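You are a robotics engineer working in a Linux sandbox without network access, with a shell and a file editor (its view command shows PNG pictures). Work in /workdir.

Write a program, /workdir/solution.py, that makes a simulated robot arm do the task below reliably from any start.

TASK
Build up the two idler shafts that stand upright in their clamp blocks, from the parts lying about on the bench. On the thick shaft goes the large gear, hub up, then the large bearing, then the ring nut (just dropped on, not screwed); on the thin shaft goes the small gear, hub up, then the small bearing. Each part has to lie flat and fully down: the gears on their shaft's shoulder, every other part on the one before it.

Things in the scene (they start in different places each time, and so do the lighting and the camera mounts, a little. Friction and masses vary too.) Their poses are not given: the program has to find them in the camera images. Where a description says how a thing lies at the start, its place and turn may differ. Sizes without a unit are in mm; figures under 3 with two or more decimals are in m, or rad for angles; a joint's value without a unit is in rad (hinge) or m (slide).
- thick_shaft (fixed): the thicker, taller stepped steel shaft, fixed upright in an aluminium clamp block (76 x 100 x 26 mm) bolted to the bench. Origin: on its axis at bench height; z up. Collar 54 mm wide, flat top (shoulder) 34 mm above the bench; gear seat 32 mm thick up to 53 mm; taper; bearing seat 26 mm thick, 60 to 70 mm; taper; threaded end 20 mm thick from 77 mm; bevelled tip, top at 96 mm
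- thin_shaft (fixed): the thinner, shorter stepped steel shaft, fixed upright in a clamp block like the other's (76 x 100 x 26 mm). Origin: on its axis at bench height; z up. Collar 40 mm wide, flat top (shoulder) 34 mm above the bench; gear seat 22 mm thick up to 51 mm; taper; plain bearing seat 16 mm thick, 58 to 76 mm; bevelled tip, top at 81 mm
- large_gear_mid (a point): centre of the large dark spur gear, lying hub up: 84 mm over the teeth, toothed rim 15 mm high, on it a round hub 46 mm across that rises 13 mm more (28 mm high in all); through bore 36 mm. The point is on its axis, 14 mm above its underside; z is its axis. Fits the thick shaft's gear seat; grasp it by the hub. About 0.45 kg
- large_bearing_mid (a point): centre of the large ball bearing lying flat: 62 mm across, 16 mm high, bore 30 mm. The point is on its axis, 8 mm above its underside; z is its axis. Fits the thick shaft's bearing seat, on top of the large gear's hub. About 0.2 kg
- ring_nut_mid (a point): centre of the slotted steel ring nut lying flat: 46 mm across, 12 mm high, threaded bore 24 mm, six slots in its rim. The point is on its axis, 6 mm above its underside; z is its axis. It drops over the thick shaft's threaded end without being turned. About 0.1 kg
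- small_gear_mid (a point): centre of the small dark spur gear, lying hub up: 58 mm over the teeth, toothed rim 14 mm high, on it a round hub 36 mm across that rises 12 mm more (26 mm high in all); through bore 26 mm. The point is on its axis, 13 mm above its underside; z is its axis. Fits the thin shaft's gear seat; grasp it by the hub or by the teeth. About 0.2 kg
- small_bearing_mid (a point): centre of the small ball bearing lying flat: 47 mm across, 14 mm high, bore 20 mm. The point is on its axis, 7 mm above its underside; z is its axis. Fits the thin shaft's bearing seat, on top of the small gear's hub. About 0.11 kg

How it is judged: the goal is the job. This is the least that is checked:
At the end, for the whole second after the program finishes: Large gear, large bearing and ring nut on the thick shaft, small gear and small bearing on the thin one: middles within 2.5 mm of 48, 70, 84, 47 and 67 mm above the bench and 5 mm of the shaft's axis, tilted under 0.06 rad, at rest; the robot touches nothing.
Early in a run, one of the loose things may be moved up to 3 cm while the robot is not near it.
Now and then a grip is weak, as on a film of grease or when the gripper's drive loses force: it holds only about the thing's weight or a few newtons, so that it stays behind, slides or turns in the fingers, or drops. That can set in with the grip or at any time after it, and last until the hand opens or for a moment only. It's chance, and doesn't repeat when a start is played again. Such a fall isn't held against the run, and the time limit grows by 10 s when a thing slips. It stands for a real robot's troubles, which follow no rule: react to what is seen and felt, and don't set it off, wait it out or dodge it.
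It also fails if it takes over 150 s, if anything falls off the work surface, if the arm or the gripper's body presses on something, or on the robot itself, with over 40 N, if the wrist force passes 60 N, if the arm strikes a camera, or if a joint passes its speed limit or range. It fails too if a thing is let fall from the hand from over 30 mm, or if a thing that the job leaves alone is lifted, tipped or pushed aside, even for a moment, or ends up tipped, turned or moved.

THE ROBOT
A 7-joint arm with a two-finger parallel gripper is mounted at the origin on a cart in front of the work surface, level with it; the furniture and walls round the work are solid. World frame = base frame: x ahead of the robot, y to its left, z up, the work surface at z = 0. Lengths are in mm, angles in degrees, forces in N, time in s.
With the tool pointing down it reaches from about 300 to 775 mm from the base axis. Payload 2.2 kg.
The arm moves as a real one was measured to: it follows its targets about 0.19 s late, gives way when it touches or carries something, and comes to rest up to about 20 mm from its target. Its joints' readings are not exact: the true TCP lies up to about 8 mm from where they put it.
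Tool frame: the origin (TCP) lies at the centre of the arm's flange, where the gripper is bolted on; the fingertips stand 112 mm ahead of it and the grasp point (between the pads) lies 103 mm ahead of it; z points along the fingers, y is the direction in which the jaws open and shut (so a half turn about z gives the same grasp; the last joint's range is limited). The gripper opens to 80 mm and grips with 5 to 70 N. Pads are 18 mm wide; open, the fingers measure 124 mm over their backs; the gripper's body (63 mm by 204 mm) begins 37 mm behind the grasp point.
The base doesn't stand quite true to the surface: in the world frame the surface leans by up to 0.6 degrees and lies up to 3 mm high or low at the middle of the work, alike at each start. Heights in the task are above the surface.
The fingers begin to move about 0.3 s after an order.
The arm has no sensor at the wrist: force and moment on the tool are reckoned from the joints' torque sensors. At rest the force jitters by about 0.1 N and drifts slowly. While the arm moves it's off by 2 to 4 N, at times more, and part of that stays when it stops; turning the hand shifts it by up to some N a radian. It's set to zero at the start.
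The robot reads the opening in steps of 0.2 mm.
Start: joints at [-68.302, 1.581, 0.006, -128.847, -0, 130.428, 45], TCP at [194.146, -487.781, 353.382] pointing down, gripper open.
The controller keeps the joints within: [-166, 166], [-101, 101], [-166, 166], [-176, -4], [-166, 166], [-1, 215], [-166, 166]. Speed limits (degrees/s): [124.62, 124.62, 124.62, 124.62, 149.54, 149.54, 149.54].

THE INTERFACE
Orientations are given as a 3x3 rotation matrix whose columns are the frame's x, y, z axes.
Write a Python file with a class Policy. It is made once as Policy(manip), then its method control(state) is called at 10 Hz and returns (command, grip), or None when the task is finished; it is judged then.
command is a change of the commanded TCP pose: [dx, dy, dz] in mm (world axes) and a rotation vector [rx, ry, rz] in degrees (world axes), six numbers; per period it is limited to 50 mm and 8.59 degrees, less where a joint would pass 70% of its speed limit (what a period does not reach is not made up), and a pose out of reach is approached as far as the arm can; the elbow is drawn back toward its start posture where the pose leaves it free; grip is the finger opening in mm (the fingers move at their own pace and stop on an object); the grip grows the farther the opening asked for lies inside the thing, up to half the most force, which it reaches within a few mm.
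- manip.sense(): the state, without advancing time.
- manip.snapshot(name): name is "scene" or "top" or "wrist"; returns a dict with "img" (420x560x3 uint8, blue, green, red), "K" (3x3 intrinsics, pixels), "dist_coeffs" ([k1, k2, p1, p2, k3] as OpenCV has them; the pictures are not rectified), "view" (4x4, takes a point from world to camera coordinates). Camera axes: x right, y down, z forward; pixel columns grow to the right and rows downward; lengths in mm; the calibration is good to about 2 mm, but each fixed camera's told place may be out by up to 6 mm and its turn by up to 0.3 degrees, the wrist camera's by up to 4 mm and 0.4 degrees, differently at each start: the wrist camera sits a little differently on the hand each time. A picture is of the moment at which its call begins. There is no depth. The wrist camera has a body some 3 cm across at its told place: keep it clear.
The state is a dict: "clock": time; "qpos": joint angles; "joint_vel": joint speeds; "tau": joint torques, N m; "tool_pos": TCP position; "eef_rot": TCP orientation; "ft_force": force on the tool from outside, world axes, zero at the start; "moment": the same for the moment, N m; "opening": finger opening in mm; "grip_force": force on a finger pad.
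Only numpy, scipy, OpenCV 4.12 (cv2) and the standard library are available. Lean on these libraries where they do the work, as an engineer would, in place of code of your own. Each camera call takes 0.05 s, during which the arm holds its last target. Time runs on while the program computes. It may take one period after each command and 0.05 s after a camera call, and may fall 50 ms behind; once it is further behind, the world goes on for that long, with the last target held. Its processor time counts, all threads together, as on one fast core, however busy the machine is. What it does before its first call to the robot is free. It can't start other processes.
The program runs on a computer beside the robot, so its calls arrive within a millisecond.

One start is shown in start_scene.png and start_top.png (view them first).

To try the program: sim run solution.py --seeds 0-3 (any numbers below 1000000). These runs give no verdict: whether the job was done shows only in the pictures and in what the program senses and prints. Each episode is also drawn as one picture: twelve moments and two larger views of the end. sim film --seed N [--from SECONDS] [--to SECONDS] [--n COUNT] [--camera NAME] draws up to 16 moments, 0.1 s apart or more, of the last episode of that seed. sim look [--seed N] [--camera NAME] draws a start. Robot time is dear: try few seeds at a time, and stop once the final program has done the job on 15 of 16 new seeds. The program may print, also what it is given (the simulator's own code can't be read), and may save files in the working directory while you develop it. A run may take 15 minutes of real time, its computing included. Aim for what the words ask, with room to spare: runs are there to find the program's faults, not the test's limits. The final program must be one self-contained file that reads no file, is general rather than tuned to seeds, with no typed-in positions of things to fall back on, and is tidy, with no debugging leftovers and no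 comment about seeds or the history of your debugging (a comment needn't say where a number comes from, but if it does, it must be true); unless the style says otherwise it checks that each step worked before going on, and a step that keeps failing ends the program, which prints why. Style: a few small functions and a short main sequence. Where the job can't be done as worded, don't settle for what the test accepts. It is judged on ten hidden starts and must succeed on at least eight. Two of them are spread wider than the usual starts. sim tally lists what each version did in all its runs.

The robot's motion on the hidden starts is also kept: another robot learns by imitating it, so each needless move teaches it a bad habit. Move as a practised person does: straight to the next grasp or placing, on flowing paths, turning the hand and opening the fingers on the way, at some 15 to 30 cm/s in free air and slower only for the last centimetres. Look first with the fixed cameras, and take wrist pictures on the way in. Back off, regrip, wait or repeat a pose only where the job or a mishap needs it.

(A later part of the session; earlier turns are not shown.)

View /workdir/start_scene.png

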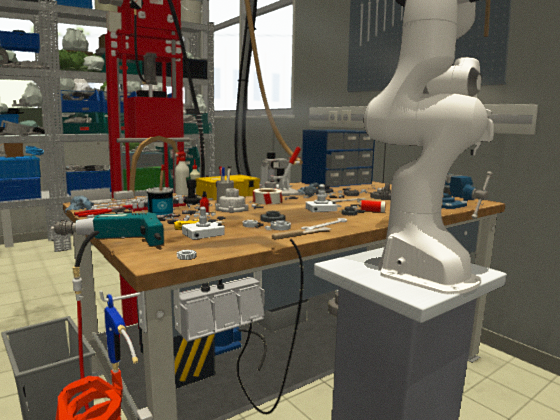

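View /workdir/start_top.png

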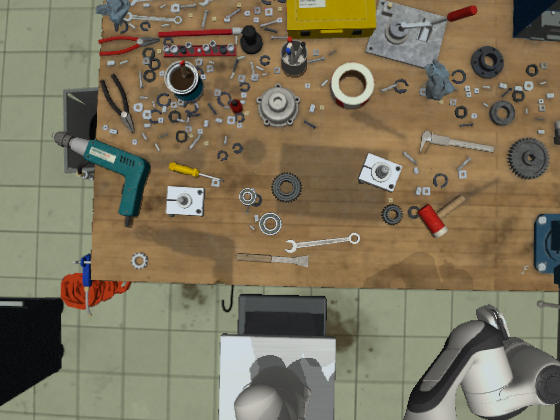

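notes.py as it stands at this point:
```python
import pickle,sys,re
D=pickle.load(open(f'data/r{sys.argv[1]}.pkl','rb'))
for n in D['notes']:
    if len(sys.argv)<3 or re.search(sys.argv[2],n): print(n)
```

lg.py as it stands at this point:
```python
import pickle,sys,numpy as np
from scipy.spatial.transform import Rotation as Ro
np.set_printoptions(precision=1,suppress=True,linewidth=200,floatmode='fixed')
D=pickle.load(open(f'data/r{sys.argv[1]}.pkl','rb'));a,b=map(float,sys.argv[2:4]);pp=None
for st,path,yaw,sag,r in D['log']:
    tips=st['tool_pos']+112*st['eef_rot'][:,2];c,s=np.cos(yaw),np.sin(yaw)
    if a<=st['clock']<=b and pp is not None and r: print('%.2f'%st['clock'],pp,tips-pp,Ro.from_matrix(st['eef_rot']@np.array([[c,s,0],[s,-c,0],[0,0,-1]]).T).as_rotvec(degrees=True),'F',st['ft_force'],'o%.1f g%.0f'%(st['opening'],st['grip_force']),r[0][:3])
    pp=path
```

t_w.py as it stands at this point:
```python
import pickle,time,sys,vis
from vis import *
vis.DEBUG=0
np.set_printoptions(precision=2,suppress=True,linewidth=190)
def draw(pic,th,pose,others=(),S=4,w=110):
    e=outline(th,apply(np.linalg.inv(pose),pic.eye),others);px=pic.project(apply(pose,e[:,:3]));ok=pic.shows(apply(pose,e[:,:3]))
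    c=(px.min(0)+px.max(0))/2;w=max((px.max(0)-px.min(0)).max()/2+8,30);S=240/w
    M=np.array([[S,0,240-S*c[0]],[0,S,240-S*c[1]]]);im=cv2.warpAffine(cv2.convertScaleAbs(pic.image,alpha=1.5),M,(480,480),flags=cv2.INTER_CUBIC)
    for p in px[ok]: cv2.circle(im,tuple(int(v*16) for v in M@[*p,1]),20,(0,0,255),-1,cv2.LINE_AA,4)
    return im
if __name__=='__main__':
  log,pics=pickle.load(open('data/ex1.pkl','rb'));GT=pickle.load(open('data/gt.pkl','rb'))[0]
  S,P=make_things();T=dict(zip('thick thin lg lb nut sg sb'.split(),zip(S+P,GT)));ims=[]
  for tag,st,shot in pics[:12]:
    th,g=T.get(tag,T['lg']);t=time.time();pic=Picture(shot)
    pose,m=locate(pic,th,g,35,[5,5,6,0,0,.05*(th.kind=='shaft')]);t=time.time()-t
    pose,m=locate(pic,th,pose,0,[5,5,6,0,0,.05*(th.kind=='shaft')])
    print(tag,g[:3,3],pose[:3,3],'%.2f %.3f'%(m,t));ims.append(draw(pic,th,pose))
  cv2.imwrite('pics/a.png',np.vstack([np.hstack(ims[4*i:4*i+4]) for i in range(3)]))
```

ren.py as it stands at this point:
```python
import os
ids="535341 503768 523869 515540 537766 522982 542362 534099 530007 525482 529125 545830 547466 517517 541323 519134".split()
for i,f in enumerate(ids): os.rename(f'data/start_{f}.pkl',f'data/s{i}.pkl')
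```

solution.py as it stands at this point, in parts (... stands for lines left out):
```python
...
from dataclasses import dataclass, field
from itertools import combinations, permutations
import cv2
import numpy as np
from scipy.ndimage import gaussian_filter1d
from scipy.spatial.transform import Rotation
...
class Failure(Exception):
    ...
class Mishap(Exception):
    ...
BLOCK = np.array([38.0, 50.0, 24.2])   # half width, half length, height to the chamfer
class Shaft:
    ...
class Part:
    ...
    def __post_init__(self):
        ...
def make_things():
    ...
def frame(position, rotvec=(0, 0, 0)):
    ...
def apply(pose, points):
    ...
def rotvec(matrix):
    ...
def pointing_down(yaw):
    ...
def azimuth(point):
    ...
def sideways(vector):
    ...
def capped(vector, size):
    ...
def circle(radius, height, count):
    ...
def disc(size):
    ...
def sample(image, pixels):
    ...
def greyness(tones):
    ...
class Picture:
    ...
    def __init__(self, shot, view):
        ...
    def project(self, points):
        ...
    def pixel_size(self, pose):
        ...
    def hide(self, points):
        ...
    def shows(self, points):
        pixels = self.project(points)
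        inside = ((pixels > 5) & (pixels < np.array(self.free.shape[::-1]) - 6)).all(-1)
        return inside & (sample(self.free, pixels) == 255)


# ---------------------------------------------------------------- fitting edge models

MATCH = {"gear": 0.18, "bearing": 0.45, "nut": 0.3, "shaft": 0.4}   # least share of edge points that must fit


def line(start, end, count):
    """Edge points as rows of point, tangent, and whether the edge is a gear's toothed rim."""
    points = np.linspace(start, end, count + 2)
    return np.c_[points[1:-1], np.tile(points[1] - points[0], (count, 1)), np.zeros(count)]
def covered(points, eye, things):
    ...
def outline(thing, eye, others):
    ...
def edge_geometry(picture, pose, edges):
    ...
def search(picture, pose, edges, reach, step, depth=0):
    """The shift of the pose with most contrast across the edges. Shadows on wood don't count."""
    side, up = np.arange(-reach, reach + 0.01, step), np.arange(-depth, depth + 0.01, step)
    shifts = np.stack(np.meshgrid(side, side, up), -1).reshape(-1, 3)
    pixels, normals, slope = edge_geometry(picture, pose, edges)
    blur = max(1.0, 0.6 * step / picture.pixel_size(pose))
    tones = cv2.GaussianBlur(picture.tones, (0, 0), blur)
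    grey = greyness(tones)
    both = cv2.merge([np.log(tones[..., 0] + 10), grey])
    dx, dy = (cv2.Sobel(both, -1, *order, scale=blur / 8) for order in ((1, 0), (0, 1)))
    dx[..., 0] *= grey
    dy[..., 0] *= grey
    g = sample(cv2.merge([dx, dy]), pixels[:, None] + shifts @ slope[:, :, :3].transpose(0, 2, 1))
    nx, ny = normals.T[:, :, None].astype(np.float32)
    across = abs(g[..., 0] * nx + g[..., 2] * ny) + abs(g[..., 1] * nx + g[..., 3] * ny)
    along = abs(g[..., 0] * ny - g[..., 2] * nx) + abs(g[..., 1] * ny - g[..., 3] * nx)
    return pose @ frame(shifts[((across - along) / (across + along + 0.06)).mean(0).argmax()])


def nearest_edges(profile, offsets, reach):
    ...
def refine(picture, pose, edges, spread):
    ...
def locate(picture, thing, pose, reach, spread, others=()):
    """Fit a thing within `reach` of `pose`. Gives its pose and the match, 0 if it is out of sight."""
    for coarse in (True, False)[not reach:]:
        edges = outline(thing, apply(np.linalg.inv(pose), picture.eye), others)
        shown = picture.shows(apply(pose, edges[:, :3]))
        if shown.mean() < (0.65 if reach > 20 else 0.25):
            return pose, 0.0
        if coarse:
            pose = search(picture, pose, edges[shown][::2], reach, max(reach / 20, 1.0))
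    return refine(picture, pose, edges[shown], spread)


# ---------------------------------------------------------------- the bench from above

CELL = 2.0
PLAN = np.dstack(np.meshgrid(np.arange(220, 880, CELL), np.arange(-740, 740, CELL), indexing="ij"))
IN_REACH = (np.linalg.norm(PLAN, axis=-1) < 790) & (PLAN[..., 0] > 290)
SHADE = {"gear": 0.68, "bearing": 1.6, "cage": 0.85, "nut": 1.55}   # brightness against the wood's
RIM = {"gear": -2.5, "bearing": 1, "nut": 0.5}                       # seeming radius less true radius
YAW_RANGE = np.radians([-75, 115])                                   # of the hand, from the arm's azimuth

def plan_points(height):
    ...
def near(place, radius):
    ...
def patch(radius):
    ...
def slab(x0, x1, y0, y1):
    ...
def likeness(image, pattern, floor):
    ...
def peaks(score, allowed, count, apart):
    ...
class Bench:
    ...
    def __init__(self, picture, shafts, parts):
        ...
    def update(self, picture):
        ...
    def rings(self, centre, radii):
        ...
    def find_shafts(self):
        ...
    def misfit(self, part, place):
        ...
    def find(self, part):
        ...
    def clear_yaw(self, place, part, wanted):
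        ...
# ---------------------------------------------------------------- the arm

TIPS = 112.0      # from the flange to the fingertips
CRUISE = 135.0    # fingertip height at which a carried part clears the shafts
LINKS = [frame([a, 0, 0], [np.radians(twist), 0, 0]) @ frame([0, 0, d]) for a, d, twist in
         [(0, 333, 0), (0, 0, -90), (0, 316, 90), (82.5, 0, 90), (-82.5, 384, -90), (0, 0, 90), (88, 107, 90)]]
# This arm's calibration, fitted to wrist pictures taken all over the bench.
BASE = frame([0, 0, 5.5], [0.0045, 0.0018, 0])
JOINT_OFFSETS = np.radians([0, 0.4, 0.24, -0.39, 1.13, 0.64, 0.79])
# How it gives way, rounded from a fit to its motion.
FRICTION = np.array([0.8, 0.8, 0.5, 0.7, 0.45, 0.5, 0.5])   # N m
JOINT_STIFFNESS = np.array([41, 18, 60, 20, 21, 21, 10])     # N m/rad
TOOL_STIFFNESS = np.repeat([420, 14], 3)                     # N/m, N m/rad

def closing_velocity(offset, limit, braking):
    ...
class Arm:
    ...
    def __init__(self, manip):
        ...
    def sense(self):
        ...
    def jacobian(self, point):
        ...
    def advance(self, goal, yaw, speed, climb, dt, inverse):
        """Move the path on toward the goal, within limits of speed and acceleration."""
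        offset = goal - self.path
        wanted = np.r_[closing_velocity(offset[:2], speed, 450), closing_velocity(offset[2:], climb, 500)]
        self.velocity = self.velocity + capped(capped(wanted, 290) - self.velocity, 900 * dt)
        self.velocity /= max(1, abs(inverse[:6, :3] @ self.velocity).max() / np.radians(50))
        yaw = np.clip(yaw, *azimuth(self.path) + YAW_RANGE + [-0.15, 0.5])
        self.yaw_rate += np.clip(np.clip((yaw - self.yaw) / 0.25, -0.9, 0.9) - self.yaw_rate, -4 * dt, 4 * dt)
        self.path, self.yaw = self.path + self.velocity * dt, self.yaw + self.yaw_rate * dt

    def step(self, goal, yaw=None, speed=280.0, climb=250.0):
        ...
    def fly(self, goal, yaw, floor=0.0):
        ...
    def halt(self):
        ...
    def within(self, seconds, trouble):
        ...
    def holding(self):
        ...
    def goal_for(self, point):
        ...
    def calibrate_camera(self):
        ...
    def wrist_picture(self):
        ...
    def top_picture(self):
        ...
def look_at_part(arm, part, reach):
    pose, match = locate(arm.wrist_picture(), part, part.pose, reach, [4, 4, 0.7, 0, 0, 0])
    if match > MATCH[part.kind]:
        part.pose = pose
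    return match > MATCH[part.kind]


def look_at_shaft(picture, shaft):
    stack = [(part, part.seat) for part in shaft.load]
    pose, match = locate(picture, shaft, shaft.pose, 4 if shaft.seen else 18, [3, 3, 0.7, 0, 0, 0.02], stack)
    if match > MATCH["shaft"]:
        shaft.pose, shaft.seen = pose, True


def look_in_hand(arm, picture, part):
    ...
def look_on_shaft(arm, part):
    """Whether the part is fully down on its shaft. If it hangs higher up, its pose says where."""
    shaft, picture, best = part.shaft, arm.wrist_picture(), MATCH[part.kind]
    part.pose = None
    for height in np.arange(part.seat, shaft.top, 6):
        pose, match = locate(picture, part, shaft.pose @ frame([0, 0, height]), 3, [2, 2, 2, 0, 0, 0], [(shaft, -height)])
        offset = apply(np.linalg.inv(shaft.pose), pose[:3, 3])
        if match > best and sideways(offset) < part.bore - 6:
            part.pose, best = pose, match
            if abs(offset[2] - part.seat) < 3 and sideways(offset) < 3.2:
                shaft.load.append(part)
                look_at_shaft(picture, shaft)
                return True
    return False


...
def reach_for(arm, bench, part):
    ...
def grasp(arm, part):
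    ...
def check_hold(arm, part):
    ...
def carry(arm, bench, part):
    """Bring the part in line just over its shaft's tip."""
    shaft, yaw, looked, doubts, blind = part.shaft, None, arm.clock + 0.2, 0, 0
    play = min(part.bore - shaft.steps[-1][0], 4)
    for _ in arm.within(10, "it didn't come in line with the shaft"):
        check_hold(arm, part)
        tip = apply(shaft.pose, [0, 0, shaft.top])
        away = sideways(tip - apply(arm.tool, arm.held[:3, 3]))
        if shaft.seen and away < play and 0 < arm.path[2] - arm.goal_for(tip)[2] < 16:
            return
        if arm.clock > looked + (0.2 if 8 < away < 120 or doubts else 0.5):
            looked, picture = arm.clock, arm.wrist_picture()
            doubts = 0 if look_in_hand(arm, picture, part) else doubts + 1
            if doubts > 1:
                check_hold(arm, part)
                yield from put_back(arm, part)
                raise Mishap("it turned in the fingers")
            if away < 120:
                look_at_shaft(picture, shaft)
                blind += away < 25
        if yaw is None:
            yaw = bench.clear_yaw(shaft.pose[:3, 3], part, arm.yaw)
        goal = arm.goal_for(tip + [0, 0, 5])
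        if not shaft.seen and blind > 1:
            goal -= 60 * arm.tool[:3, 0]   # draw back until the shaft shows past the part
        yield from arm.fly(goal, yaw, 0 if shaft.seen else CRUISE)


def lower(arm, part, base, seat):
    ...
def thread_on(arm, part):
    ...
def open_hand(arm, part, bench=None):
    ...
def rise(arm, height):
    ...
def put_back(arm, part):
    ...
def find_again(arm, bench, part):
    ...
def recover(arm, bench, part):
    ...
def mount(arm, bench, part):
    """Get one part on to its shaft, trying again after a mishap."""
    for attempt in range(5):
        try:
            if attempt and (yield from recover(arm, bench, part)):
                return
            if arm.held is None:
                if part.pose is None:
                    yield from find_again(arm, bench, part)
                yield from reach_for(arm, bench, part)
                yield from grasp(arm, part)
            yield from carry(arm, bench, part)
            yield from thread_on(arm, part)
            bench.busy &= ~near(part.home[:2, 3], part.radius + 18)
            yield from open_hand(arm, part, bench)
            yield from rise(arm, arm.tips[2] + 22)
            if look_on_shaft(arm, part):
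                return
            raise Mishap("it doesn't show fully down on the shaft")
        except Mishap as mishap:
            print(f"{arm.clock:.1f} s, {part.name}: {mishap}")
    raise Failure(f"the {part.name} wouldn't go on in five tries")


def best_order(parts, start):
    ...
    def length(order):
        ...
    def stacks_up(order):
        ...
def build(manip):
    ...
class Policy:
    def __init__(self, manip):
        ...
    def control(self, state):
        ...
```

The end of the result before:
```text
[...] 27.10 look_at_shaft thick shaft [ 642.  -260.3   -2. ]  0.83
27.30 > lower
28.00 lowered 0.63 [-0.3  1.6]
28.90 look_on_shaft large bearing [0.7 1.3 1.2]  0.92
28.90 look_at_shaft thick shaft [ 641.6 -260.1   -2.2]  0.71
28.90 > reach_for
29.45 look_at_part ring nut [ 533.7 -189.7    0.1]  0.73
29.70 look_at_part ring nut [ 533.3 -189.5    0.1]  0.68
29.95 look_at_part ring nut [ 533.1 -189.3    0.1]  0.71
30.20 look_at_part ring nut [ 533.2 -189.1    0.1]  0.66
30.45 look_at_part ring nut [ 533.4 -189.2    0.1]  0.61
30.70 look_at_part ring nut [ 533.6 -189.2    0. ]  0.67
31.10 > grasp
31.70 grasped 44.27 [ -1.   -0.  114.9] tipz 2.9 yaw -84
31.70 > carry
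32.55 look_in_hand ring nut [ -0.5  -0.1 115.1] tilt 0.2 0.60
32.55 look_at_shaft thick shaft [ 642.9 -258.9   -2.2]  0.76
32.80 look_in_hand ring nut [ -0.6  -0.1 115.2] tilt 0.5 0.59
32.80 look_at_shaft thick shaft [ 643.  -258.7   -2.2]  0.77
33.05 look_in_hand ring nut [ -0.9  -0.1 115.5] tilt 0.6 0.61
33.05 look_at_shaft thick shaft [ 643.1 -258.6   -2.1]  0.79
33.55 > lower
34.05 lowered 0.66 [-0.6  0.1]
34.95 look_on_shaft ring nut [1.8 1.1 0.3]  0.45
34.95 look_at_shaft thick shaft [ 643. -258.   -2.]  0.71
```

```bash
cd /workdir; cat > rep.py <<'E'
import pickle,sys,glob
from solution import *
import solution
np.set_printoptions(precision=1,suppress=True,linewidth=200)
S,P=make_things();TH={t.name:t for t in S+P}
def load(f): return pickle.load(open(f'data/r{f}.pkl','rb'))
def pic_of(D,o):
    n,st,shot=D['pics'][o['i']];img=shot['img'] if shot['img'].ndim==3 else cv2.imdecode(shot['img'],1)
    p=Picture(dict(shot,img=img),o['view']);p.img=img;p.free=cv2.resize(o['free'],(560,420),interpolation=0);return p
def draw(p,th,pose,others=()):
    im=cv2.convertScaleAbs(p.img,alpha=1.3);e=outline(th,apply(np.linalg.inv(pose),p.eye),others);w=apply(pose,e[:,:3]);ok=p.shows(w)
    for u in p.project(w)[ok]: cv2.circle(im,tuple(int(v*16) for v in u),14,(0,0,255),-1,cv2.LINE_AA,4)
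    cv2.putText(im,'%d/%d'%(ok.sum(),len(ok)),(5,20),0,.7,(0,255,0),2);return im
def sheet(ims,n=4,f='pics/a.png',s=.85):
    ims=ims+[0*ims[0]]*(-len(ims)%n);cv2.imwrite(f,cv2.resize(np.vstack([np.hstack(ims[i:i+n]) for i in range(0,len(ims),n)]),None,fx=s,fy=s,interpolation=cv2.INTER_AREA))
E
cat > v.py <<'E'
from rep import *
ims=[]
for f in '537766 522982 542362 534099'.split():
    D=load(f)
    for k,o in enumerate(D['obs']):
        if o['who']=='look_at_shaft' and o['m']==0:
            true=[x for x in D['obs'][k:] if x['name']==o['name'] and x['m']>.5][0]['pose'];p=pic_of(D,o);th=TH[o['name']];pose=o['prior']
            e=outline(th,apply(np.linalg.inv(pose),p.eye),[]);sh=p.shows(apply(pose,e[:,:3]))
            if sh.sum()>10:
                pose=search(p,pose,e[sh],18,1.);e=outline(th,apply(np.linalg.inv(pose),p.eye),[]);sh=p.shows(apply(pose,e[:,:3]));pose,m=refine(p,pose,e[sh],[3,3,.7,0,0,.02])
                print(f,o['name'],sh.sum(),'%.2f'%m,(pose-true)[:3,3])
            ims.append(draw(p,th,pose))
sheet(ims[:12])
E
python3 v.py
```

View /workdir/pics/a.png

View /workdir/pics/film_27_4.png

```text
537766 thick shaft 36 0.75 [0.  0.1 0. ]
537766 thick shaft 95 0.76 [-0.3 -0.6 -0.1]
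537766 thin shaft 28 0.93 [ 0.4 -0.4  0.2]
537766 thin shaft 65 0.94 [ 0.1 -0.2  0.2]
522982 thick shaft 80 0.93 [-0.5  0.4  0.3]
522982 thick shaft 62 0.82 [-0.4 -0.2  0.4]
522982 thick shaft 93 0.82 [-0.2 -0.1  0.3]
542362 thin shaft 40 0.90 [ 0.2 -1.  -0. ]
534099 thick shaft 42 1.00 [-0.2  0.2  0.1]
534099 thick shaft 121 0.50 [-0.4  0.7  0.1]
534099 thick shaft 40 0.60 [ 1.2  1.7 -0.1]
```

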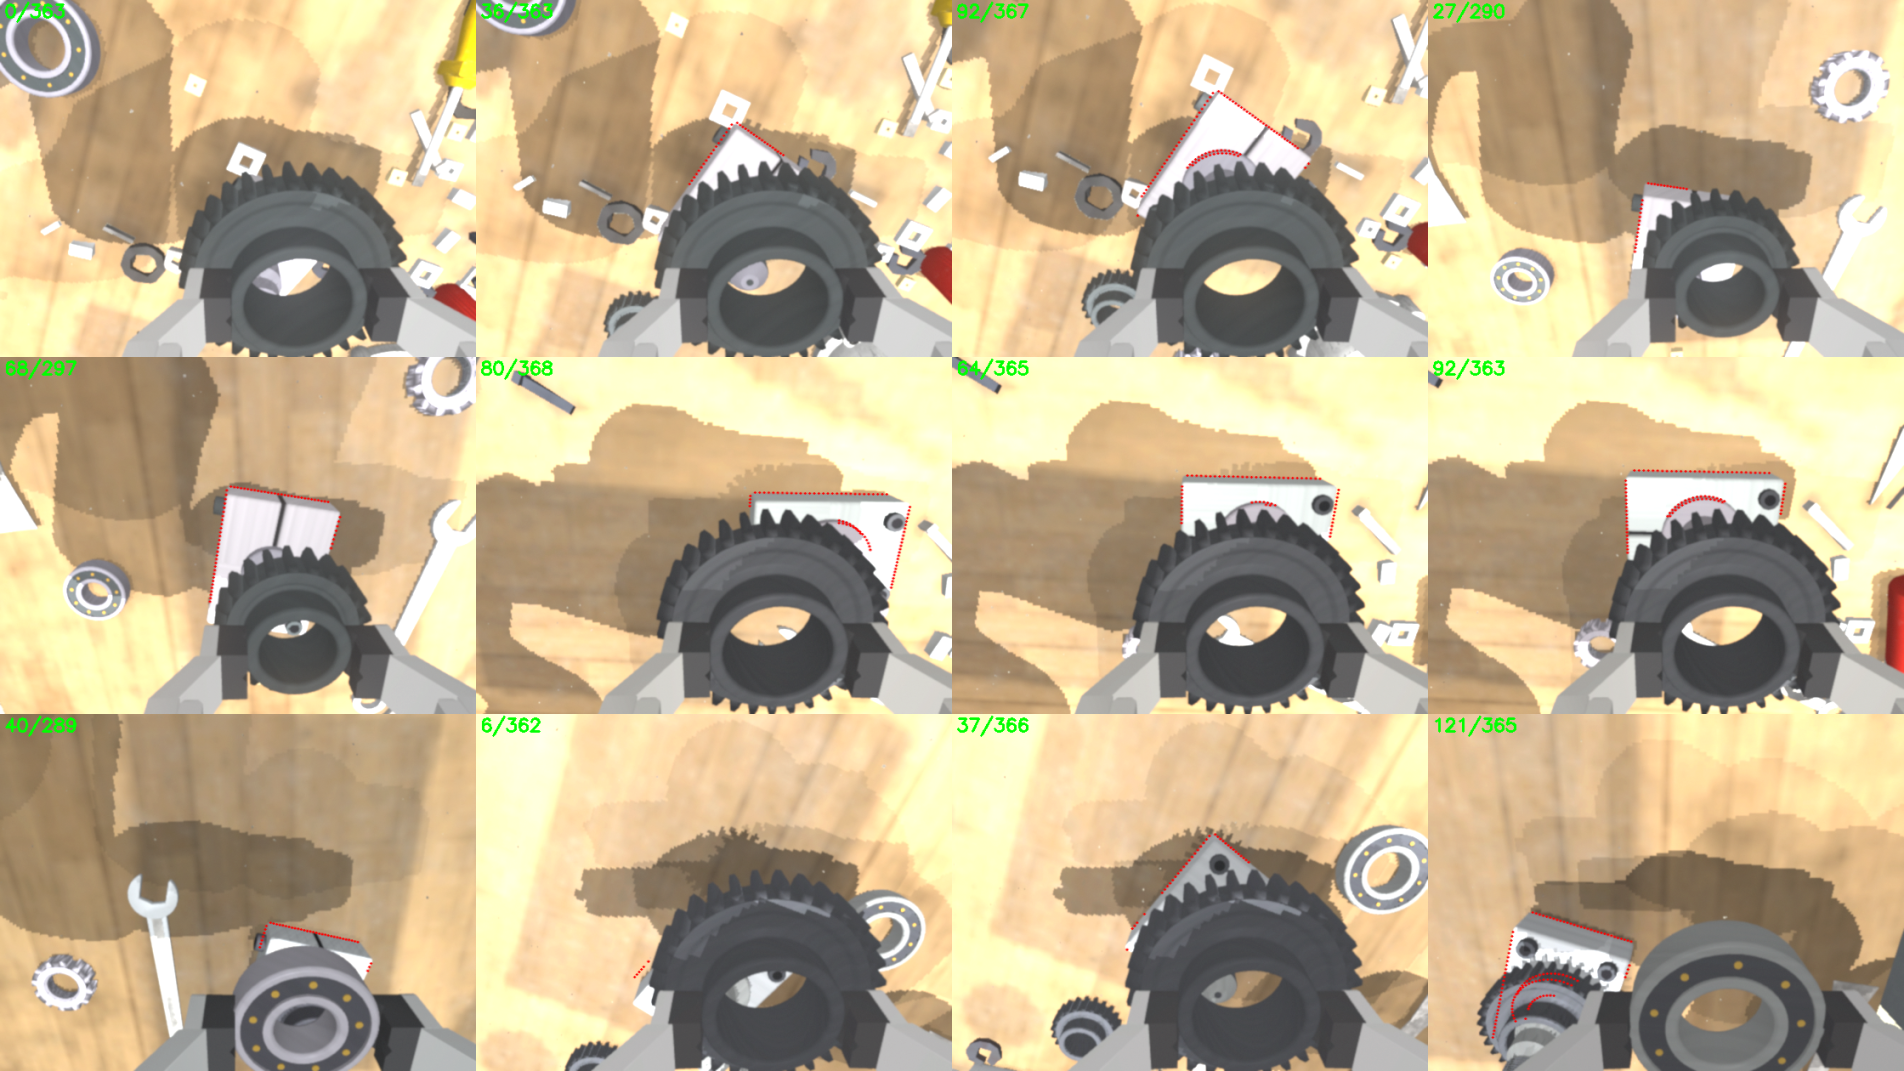

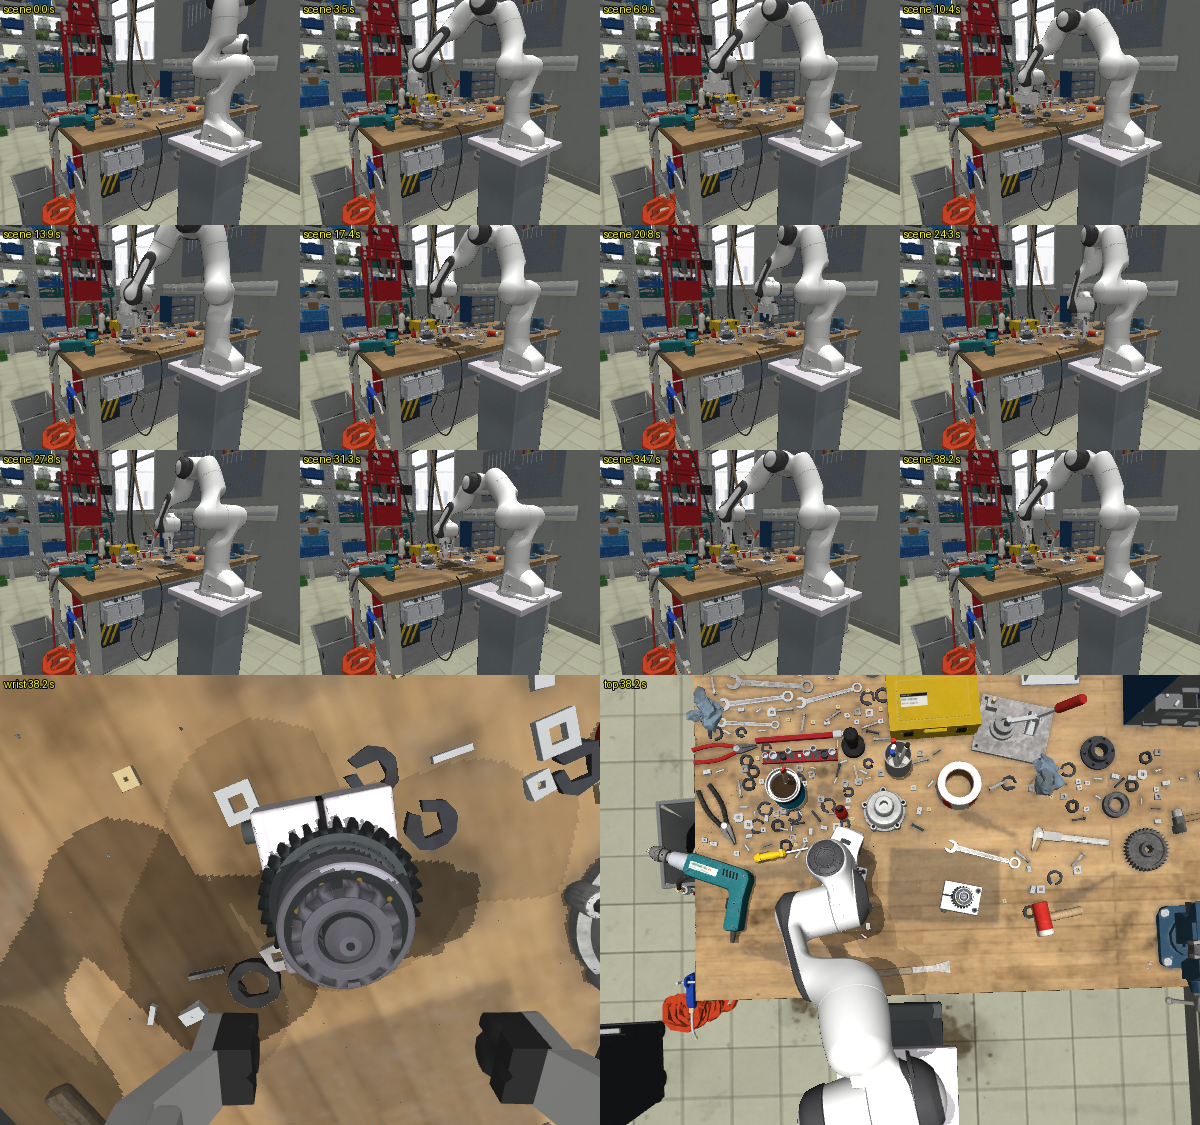

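```bash
cd /workdir; cat > v.py <<'E'
from rep import *
Z=[];ms={}
for f in sys.argv[1:]:
    D=load(f)
    for k,o in enumerate(D['obs']):
        th=TH[o['name']]
        if o['m']>0: ms.setdefault((o['who'],th.kind),[]).append(o['m'])
        if o['who'] in('look_at_shaft','look_at_part') and o['m']>.4:
            p=pic_of(D,o);pose=o['pose']
            for _ in range(2): pose,m=locate(p,th,pose,0,[4,4,4,0,0,.02*(th.kind=='shaft')],[(TH[n],h) for n,h in o['others']])
            Z.append((list(TH).index(o['name']),*pose[:3,3],sys.argv.index(f)))
        if o['who']=='look_on_shaft':
            nxt=[x for x in P if x.shaft is th.shaft and x.seat>th.seat][:1]
            sp=o['prior']@frame([0,0,-th.seat]);p=pic_of(D,o)
            for x in nxt:
                r=[]
                for h in np.arange(x.seat,x.shaft.top,6):
                    pose,m=locate(p,x,sp@frame([0,0,h]),3,[2,2,2,0,0,0],[(x.shaft,-h)]);r.append('%.2f'%m)
                print('absent',x.name,r)
for k in sorted(ms): print(k,np.percentile(ms[k],[0,5,50]).round(2).tolist())
Z=np.array(Z);A=np.c_[np.eye(7)[Z[:,0].astype(int)],(Z[:,1]-550)/1000,Z[:,2]/1000];c=np.linalg.lstsq(A,Z[:,3],rcond=None)[0];r=Z[:,3]-A@c
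print(dict(zip(list(TH)+['x','y'],c.round(2).tolist())),r.std(),[round(r[Z[:,4]==i].mean(),2) for i in range(1,len(sys.argv))])
E
python3 v.py 537766 522982 542362 534099
```

```text
absent large bearing ['0.19', '0.14', '0.13', '0.16', '0.15', '0.13']
absent ring nut ['0.27', '0.23', '0.20']
absent small bearing ['0.24', '0.18', '0.17', '0.14']
absent small bearing ['0.20', '0.20', '0.18', '0.25']
absent large bearing ['0.19', '0.21', '0.17', '0.19', '0.21', '0.20']
absent ring nut ['0.30', '0.21', '0.21']
absent large bearing ['0.18', '0.19', '0.18', '0.16', '0.14', '0.12']
absent small bearing ['0.16', '0.16', '0.15', '0.12']
absent ring nut ['0.32', '0.17', '0.15']
absent large bearing ['0.14', '0.17', '0.13', '0.13', '0.11', '0.11']
absent ring nut ['0.21', '0.20', '0.20']
absent small bearing ['0.14', '0.11', '0.13', '0.16']
('find_shafts', 'shaft') [0.51, 0.53, 0.61]
('look_at_part', 'bearing') [0.92, 0.94, 0.98]
('look_at_part', 'gear') [0.53, 0.57, 0.74]
('look_at_part', 'nut') [0.61, 0.65, 0.69]
('look_at_shaft', 'shaft') [0.58, 0.63, 0.77]
('look_in_hand', 'bearing') [0.85, 0.85, 0.9]
('look_in_hand', 'gear') [0.29, 0.4, 0.69]
('look_in_hand', 'nut') [0.41, 0.49, 0.61]
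('look_on_shaft', 'bearing') [0.87, 0.88, 0.93]
('look_on_shaft', 'gear') [0.48, 0.49, 0.63]
('look_on_shaft', 'nut') [0.45, 0.46, 0.58]
{'thick shaft': -1.78, 'thin shaft': -1.68, 'large gear': -0.08, 'large bearing': 0.06, 'ring nut': 0.67, 'small gear': -0.61, 'small bearing': -0.09, 'x': -3.02, 'y': 0.55} 0.6398422578266872 [np.float64(-0.16), np.float64(0.11), np.float64(0.1), np.float64(-0.03)]
```

```bash
cd /workdir; python3 - <<'E'
s=open('solution.py').read()
def rep(a,b):
    global s
    assert a in s,a
    s=s.replace(a,b)
rep('{"gear": 0.18, "bearing": 0.45, "nut": 0.3, "shaft": 0.4}','{"gear": 0.2, "bearing": 0.5, "nut": 0.36, "shaft": 0.42}')
rep("if shown.mean() < (0.65 if reach > 20 else 0.25):","if shown.sum() < (0.65 * len(shown) if reach > 20 else 45):")
rep("[3, 3, 0.7, 0, 0, 0.02]","[3, 3, 0.25, 0, 0, 0.02]")
rep("frame([0, 0, 5.5], [0.0045, 0.0018, 0])","frame([0, 0, 3.9], [0.0042, -0.001, 0])")
rep('''        goal = arm.goal_for(tip + [0, 0, 5])
        if not shaft.seen and blind > 1:
            goal -= 60 * arm.tool[:3, 0]   # draw back until the shaft shows past the part
        yield from arm.fly(goal, yaw,''','''        yield from arm.fly(arm.goal_for(tip + [0, 0, 5]), yaw,''')
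rep("                blind += away < 25\n","")
rep("shaft, yaw, looked, doubts, blind = part.shaft, None, arm.clock + 0.2, 0, 0","shaft, looked, doubts = part.shaft, arm.clock + 0.2, 0\n    yaw = bench.clear_yaw(shaft.pose[:3, 3], part, arm.yaw)")
rep('''        if yaw is None:
            yaw = bench.clear_yaw(shaft.pose[:3, 3], part, arm.yaw)
''','')
rep("(0.2 if 8 < away < 120 or doubts else 0.5)","(0.2 if (8 if shaft.seen else 0) < away < 120 or doubts else 0.5)")
rep('''        self.yaw_rate += np.clip(np.clip((yaw - self.yaw) / 0.25, -0.9, 0.9) - self.yaw_rate, -4 * dt, 4 * dt)
''','''        swing = (azimuth(self.path + self.velocity * dt) - azimuth(self.path)) / dt
        rate = np.clip((yaw - self.yaw) / 0.25, max(swing - 1.25, -1.15), min(swing + 1.25, 1.15))
        self.yaw_rate += np.clip(rate - self.yaw_rate, -4 * dt, 4 * dt)
''')
rep('''            bench.busy &= ~near(part.home[:2, 3], part.radius + 18)
''','')
rep('''                yield from grasp(arm, part)
''','''                yield from grasp(arm, part)
                bench.busy &= ~near(part.pose[:2, 3], part.radius + 14)
''')
open('solution.py','w').write(s)
E
cat > inject.py <<'E'

_inj=dict(n={},until=-1);_carry=carry
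def carry(arm,bench,part):
    first=part.name not in _inj['n'];_inj['n'][part.name]=1
    rng=np.random.default_rng(_D['id']+len(_inj['n']));at=_AT(rng);done=not first or len(_inj['n'])<_FIRST
    for c in _carry(arm,bench,part):
        if not done and sideways(arm.tips-part.shaft.pose[:3,3])<at and arm.tips[2]>60: done=True;_inj['until']=arm.clock+.15;_inj['w']=part.width;print('inject',part.name,'%.1f'%arm.clock,'at %.0f'%at)
        yield c
_Q=Policy
class Policy(_Q):
    def control(s,st):
        r=_Q.control(s,st)
        return (r[0],_inj['w']+2) if r and st['clock']<=_inj['until'] else r
_AT=lambda rng:rng.uniform(150,400)
_FIRST=1
E
cat solution.py devtail.py inject.py > dev.py;  sim run dev.py --seeds 8-10
```

```text
seed 8: ran (61.66 s, 0.96 s of it while the program computed)
  peaks (forces smoothed over 0.04 s; joint_speed as a share of its limit): {'wrist_N': 10.51, 'joint_speed': 0.58}
  printed:
    inject large gear 4.9 at 301
    5.6 s, large gear: it slipped from the fingers
    inject large bearing 17.2 at 384
    17.9 s, large bearing: it slipped from the fingers
    inject small gear 31.0 at 267
    31.6 s, small gear: it slipped from the fingers
    inject small bearing 42.9 at 333
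    43.5 s, small bearing: it slipped from the fingers
    53.6 s, ring nut: it slipped from the fingers
    id 530007 t 59.6
seed 9: ran (61.03 s, 1.13 s of it while the program computed)
  peaks (forces smoothed over 0.04 s; joint_speed as a share of its limit): {'wrist_N': 9.19, 'joint_speed': 0.59}
  printed:
    inject small gear 5.5 at 380
    6.3 s, small gear: it slipped from the fingers
    inject large gear 18.0 at 194
    18.8 s, large gear: it slipped from the fingers
    inject small bearing 30.9 at 344
    31.5 s, small bearing: it slipped from the fingers
    inject large bearing 44.3 at 205
    inject ring nut 50.0 at 339
    50.6 s, ring nut: it slipped from the fingers
    id 525482 t 59.0
seed 10: ran (42.14 s, 0.34 s of it while the program computed)
  peaks (forces smoothed over 0.04 s; joint_speed as a share of its limit): {'wrist_N': 13.84, 'joint_speed': 0.52}
  printed:
    inject small gear 3.6 at 362
    4.3 s, small gear: it slipped from the fingers
    inject small bearing 16.6 at 270
    17.3 s, small bearing: it slipped from the fingers
    inject large gear 29.8 at 357
    30.5 s, large gear: it slipped from the fingers
    34.6 s, large gear: the fingers met something on the way down
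    35.6 s, large gear: it isn't where it was
    39.8 s, large gear: the fingers met something on the way down
    40.8 s, large gear: it isn't where it was
    Stopped: the large gear wouldn't go on in five tries
    id 529125 t 40.8
seed 8 drawn, picture: /workdir/pics/film_30_8.png
seed 9 drawn, picture: /workdir/pics/film_30_9.png
seed 10 drawn, picture: /workdir/pics/film_30_10.png
3 run
```

```bash
cd /workdir; python3 notes.py 529125 | awk '$1>29'; python3 notes.py 525482 | awk '$1>43 && $1<48'; python3 notes.py 530007 '>|grasped' | head -12; python3 lg.py 525482 44 45.5;  sim film --seed 10 --from 29.8 --to 36 --n 12 --camera wrist
```

View /workdir/pics/film_30_10.png

```text
29.34 grasped 44.49 [  0.4   0.  131.5] tipz 19.4 yaw 26
29.34 > carry
30.19 look_in_hand large gear [  0.9  -0.2 131.9] tilt 0.3 0.72
30.49 > recover
30.49 > find_again
31.89 > reach_for
33.54 look_at_part large gear [515.5 209.    0. ]  0.16
33.79 look_at_part large gear [515.4 209.3   0. ]  0.21
34.04 look_at_part large gear [514.6 208.5   0. ]  0.21
34.29 look_at_part large gear [515.4 208.1   0.1]  0.14
34.59 > recover
34.59 > reach_for
35.14 look_at_part large gear [516.2 206.1   0.1]  0.16
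35.39 look_at_part large gear [518.1 206.8   0. ]  0.16
35.64 look_at_part large gear [518. 207.  -0.]  0.15
35.64 > recover
35.64 > find_again
37.39 > reach_for
38.84 look_at_part large gear [517.8 209.    0. ]  0.26
39.09 look_at_part large gear [516.8 210.7   0. ]  0.21
39.34 look_at_part large gear [516.8 209.1   0.1]  0.19
39.59 look_at_part large gear [515.  208.6   0.1]  0.13
39.79 > recover
39.79 > reach_for
40.34 look_at_part large gear [514.9 207.7   0. ]  0.12
40.59 look_at_part large gear [513.7 202.8   0.1]  0.15
40.84 look_at_part large gear [513.7 202.8   0.1]  0.15
43.24 look_in_hand large bearing [ -0.4  -0.  115.9] tilt 0.2 0.90
43.79 look_in_hand large bearing [ -0.4   0.1 115.9] tilt 0.1 0.88
44.34 look_in_hand large bearing [ -0.3   0.  115.8] tilt 0.1 0.89
44.69 look_in_hand large bearing [ -0.3  -0.  115.8] tilt 0.1 0.90
44.69 look_at_shaft thick shaft [ 678.3 -167.5   -0.1]  0.69
44.94 look_in_hand large bearing [ -0.3  -0.  115.9] tilt 0.1 0.91
44.94 look_at_shaft thick shaft [ 678.6 -167.4   -0.1]  0.75
45.19 look_in_hand large bearing [ -0.3  -0.  115.9] tilt 0.1 0.90
45.19 look_at_shaft thick shaft [ 678.4 -167.1   -0.1]  0.71
45.29 > lower
46.09 lowered 0.01 [-0.4 -0.5]
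46.99 look_on_shaft large bearing [ 1.  -0.2  0.4]  0.91
46.99 look_at_shaft thick shaft [ 677.9 -167.1   -0.2]  0.74
46.99 > reach_for
47.84 look_at_part ring nut [ 462.2 -147.     0. ]  0.74
0.33 > reach_for
2.83 > grasp
3.42 grasped 45.85 [  1.8  -0.  130.6] tipz 18.2 yaw -69
3.42 > carry
5.58 > recover
5.58 > find_again
7.67 > reach_for
10.28 > grasp
10.88 grasped 44.49 [  0.2   0.  129.1] tipz 16.7 yaw -20
10.88 > carry
12.32 > lower
14.43 > reach_for
44.09 [583.6  29.5 135.0] [-17.3  38.2   1.8] [-1.3 -0.6  4.8] F [-3.2  3.7 -3.9] o62.9 g35 [ 10.3 -21.8   0.2]
44.19 [595.8   4.3 135.0] [-14.6  32.1   1.6] [-1.4 -0.6  2.8] F [-2.6  1.8 -4.6] o62.9 g35 [ 10.9 -20.4  -0.2]
44.29 [608.1 -20.8 135.0] [-13.4  26.1   1.7] [-1.4 -0.5  2.0] F [-3.2  2.2 -4.1] o62.9 g35 [ 16.2 -31.5   0.3]
44.44 [626.5 -58.6 135.0] [-16.1  28.0   1.6] [-1.3 -0.4  1.8] F [-2.3  0.5 -3.3] o62.9 g35 [ 17.8 -37.2   0.5]
44.54 [638.8 -83.8 135.0] [-19.1  35.7   1.5] [-1.4 -0.4  1.8] F [-3.3  3.2 -3.4] o62.9 g35 [ 10.3 -24.5  -0.4]
44.64 [ 650.1 -106.9  135.0] [-17.6  36.6   2.9] [-1.4 -0.3  1.8] F [-2.1  4.7 -3.9] o62.9 g35 [  6.8 -15.4  -1.2]
44.79 [ 664.1 -135.8  135.0] [-12.2  22.9   4.1] [-1.3 -0.4  1.4] F [-1.4  1.5 -2.9] o64.0 g2 [  6.8 -11.3   1.2]
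44.89 [ 670.4 -149.7  135.0] [-11.2  14.8   2.3] [-1.4 -0.3  1.3] F [-1.5  1.5 -2.2] o62.9 g35 [  7.4 -15.3   2.2]
45.04 [ 677.3 -164.6  135.0] [-8.7 10.9 -0.2] [-1.6 -0.1  1.5] F [-2.7  2.0 -2.8] o62.9 g35 [  1.4  -6.5 -17.2]
45.14 [ 679.7 -169.7  127.7] [-5.2  9.0  7.0] [-1.7 -0.0  1.6] F [-3.3  2.9 -2.9] o62.9 g35 [ -7.2   6.8 -15.4]
45.29 [ 678.9 -167.4  111.5] [ 2.9 -3.6 17.7] [-1.5 -0.2  1.4] F [-1.1  0.8 -1.0] o62.9 g35 [ 0.8 -1.5 -2.0]
45.39 [ 678.7 -167.1  104.5] [ 1.3 -6.9 14.1] [-1.4  0.4  1.3] F [-1.9  1.0 -2.8] o62.9 g35 [ 0.7  0.9 -7.6]
45.49 [ 678.7 -167.0   97.5] [ 0.6 -6.4 10.2] [-1.4  0.6  1.3] F [-1.8  1.0 -3.0] o62.9 g35 [-1.7 -1.2 -5.8]
picture: /workdir/pics/part_0_10.png
```

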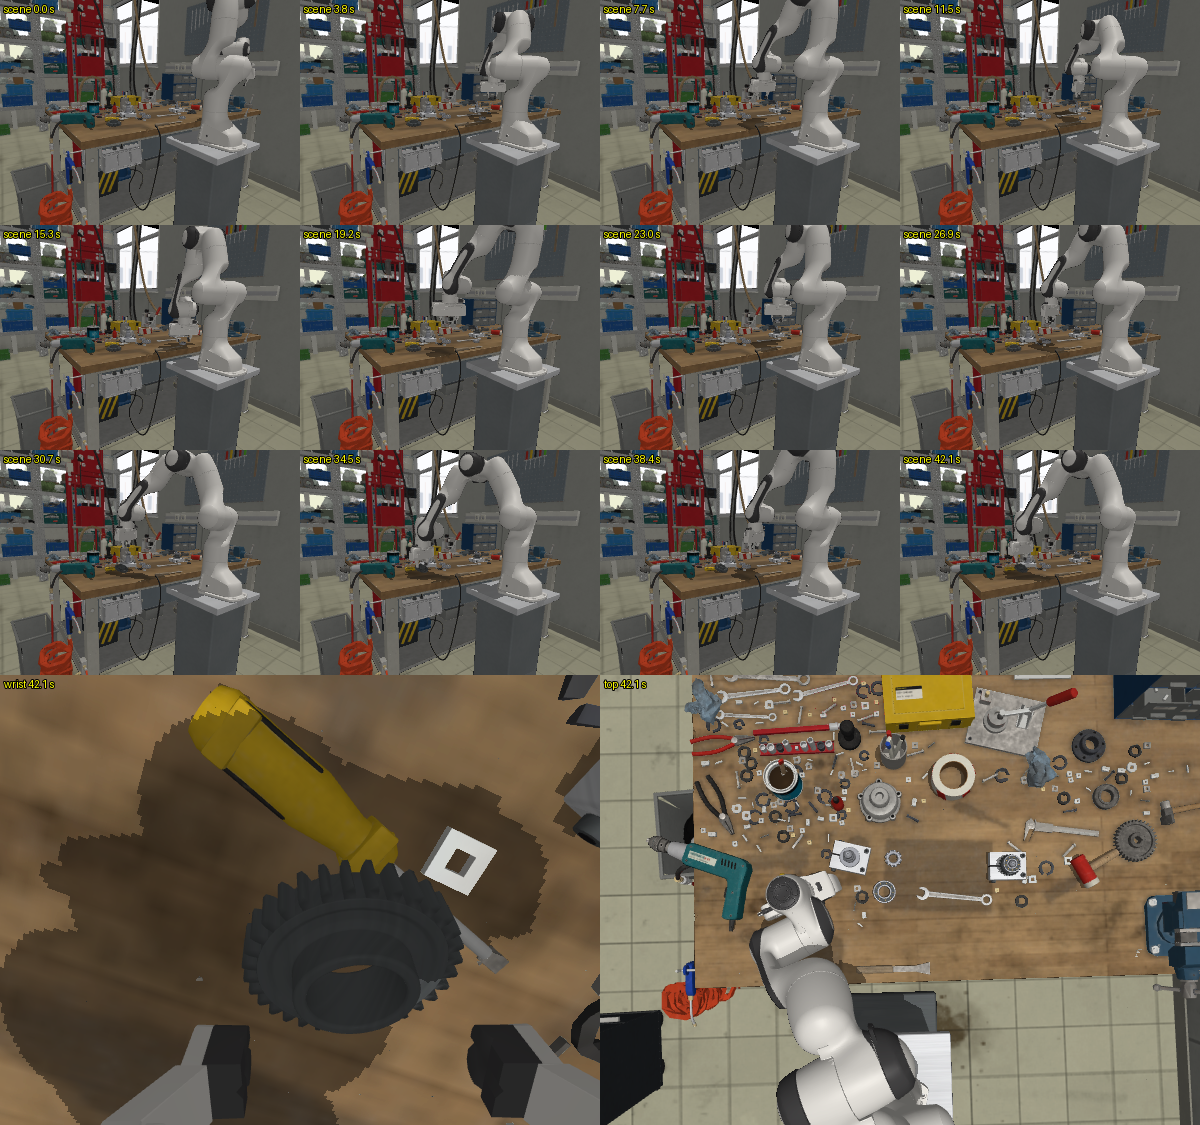

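```bash
cd /workdir; cp data/r529125.pkl data/rlean.pkl; python3 - <<'E'
s=open('solution.py').read()
def rep(a,b):
    global s
    assert a in s,a
    s=s.replace(a,b)
rep('{"gear": 0.2, "bearing": 0.5, "nut": 0.36, "shaft": 0.42}','{"gear": 0.32, "bearing": 0.6, "nut": 0.38, "shaft": 0.42}')
rep("np.meshgrid(side, side, up), -1).reshape(-1, 3)","np.meshgrid(side, side, up), -1).reshape(-1, 3) @ pose[:3, :3]")
rep('''

# ---------------------------------------------------------------- the bench from above''','''

def locate_leaning(picture, part, place, reach, others=()):
    """Fit a part that may have fallen against something, its low edge at the height of `place`."""
    fits, loose = [], [4, 4, 5, 0.1, 0.1, 0]
    for lean in [np.zeros(3), *circle(0.2, 0, 6), *circle(0.42, 0, 10), *circle(0.65, 0, 12)]:
        pose = frame(place + [0, 0, 3 + part.radius * np.sin(sideways(lean))], lean)
        fits.append(locate(picture, part, pose, reach, loose, others))
    fits.sort(key=lambda fit: -fit[1])
    for _ in range(3):
        fits = [locate(picture, part, pose, 0, loose, others) for pose, _ in fits[:5]]
    return max(fits, key=lambda fit: fit[1])


# ---------------------------------------------------------------- the bench from above''')
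open('solution.py','w').write(s)
E
cat > v.py <<'E'
from rep import *
import time
D=load('lean');ims=[]
for o in [o for o in D['obs'] if o['who']=='look_at_part' and o['name']=='large gear'][4:12]:
    p=pic_of(D,o);th=TH[o['name']];t=time.time();pose,m=locate_leaning(p,th,np.array([530,195.,0]),45);print(pose[:3,3],np.degrees(rotvec(pose[:3,:3])),m,time.time()-t);ims.append(draw(p,th,pose))
sheet(ims)
E
python3 v.py
```

View /workdir/pics/a.png

```text
[518.5 209.3  14. ] [  8.7 -17.2   0.6] 0.7276422764227642 1.2817342281341553
[518.4 209.3  13.3] [  8.9 -17.   -0.1] 0.7642276422764228 1.1755192279815674
[518.9 209.7  13.5] [  9.1 -17.2   0. ] 0.7321428571428571 1.400136947631836
[521.1 210.2  12.8] [  7.8 -15.4  -0.1] 0.4318181818181818 1.8626930713653564
[521.2 210.4  13.4] [  9.1 -17.2  -0. ] 0.7085201793721974 1.5369257926940918
[521.  210.5  13.2] [  9.1 -17.2   0.8] 0.7085201793721974 1.6015408039093018
[520.2 209.8  13. ] [  8.7 -17.1   0.6] 0.7531914893617021 1.230454683303833
[520.3 209.9  12.7] [  8.8 -16.8  -0.1] 0.68 1.204216480255127
```

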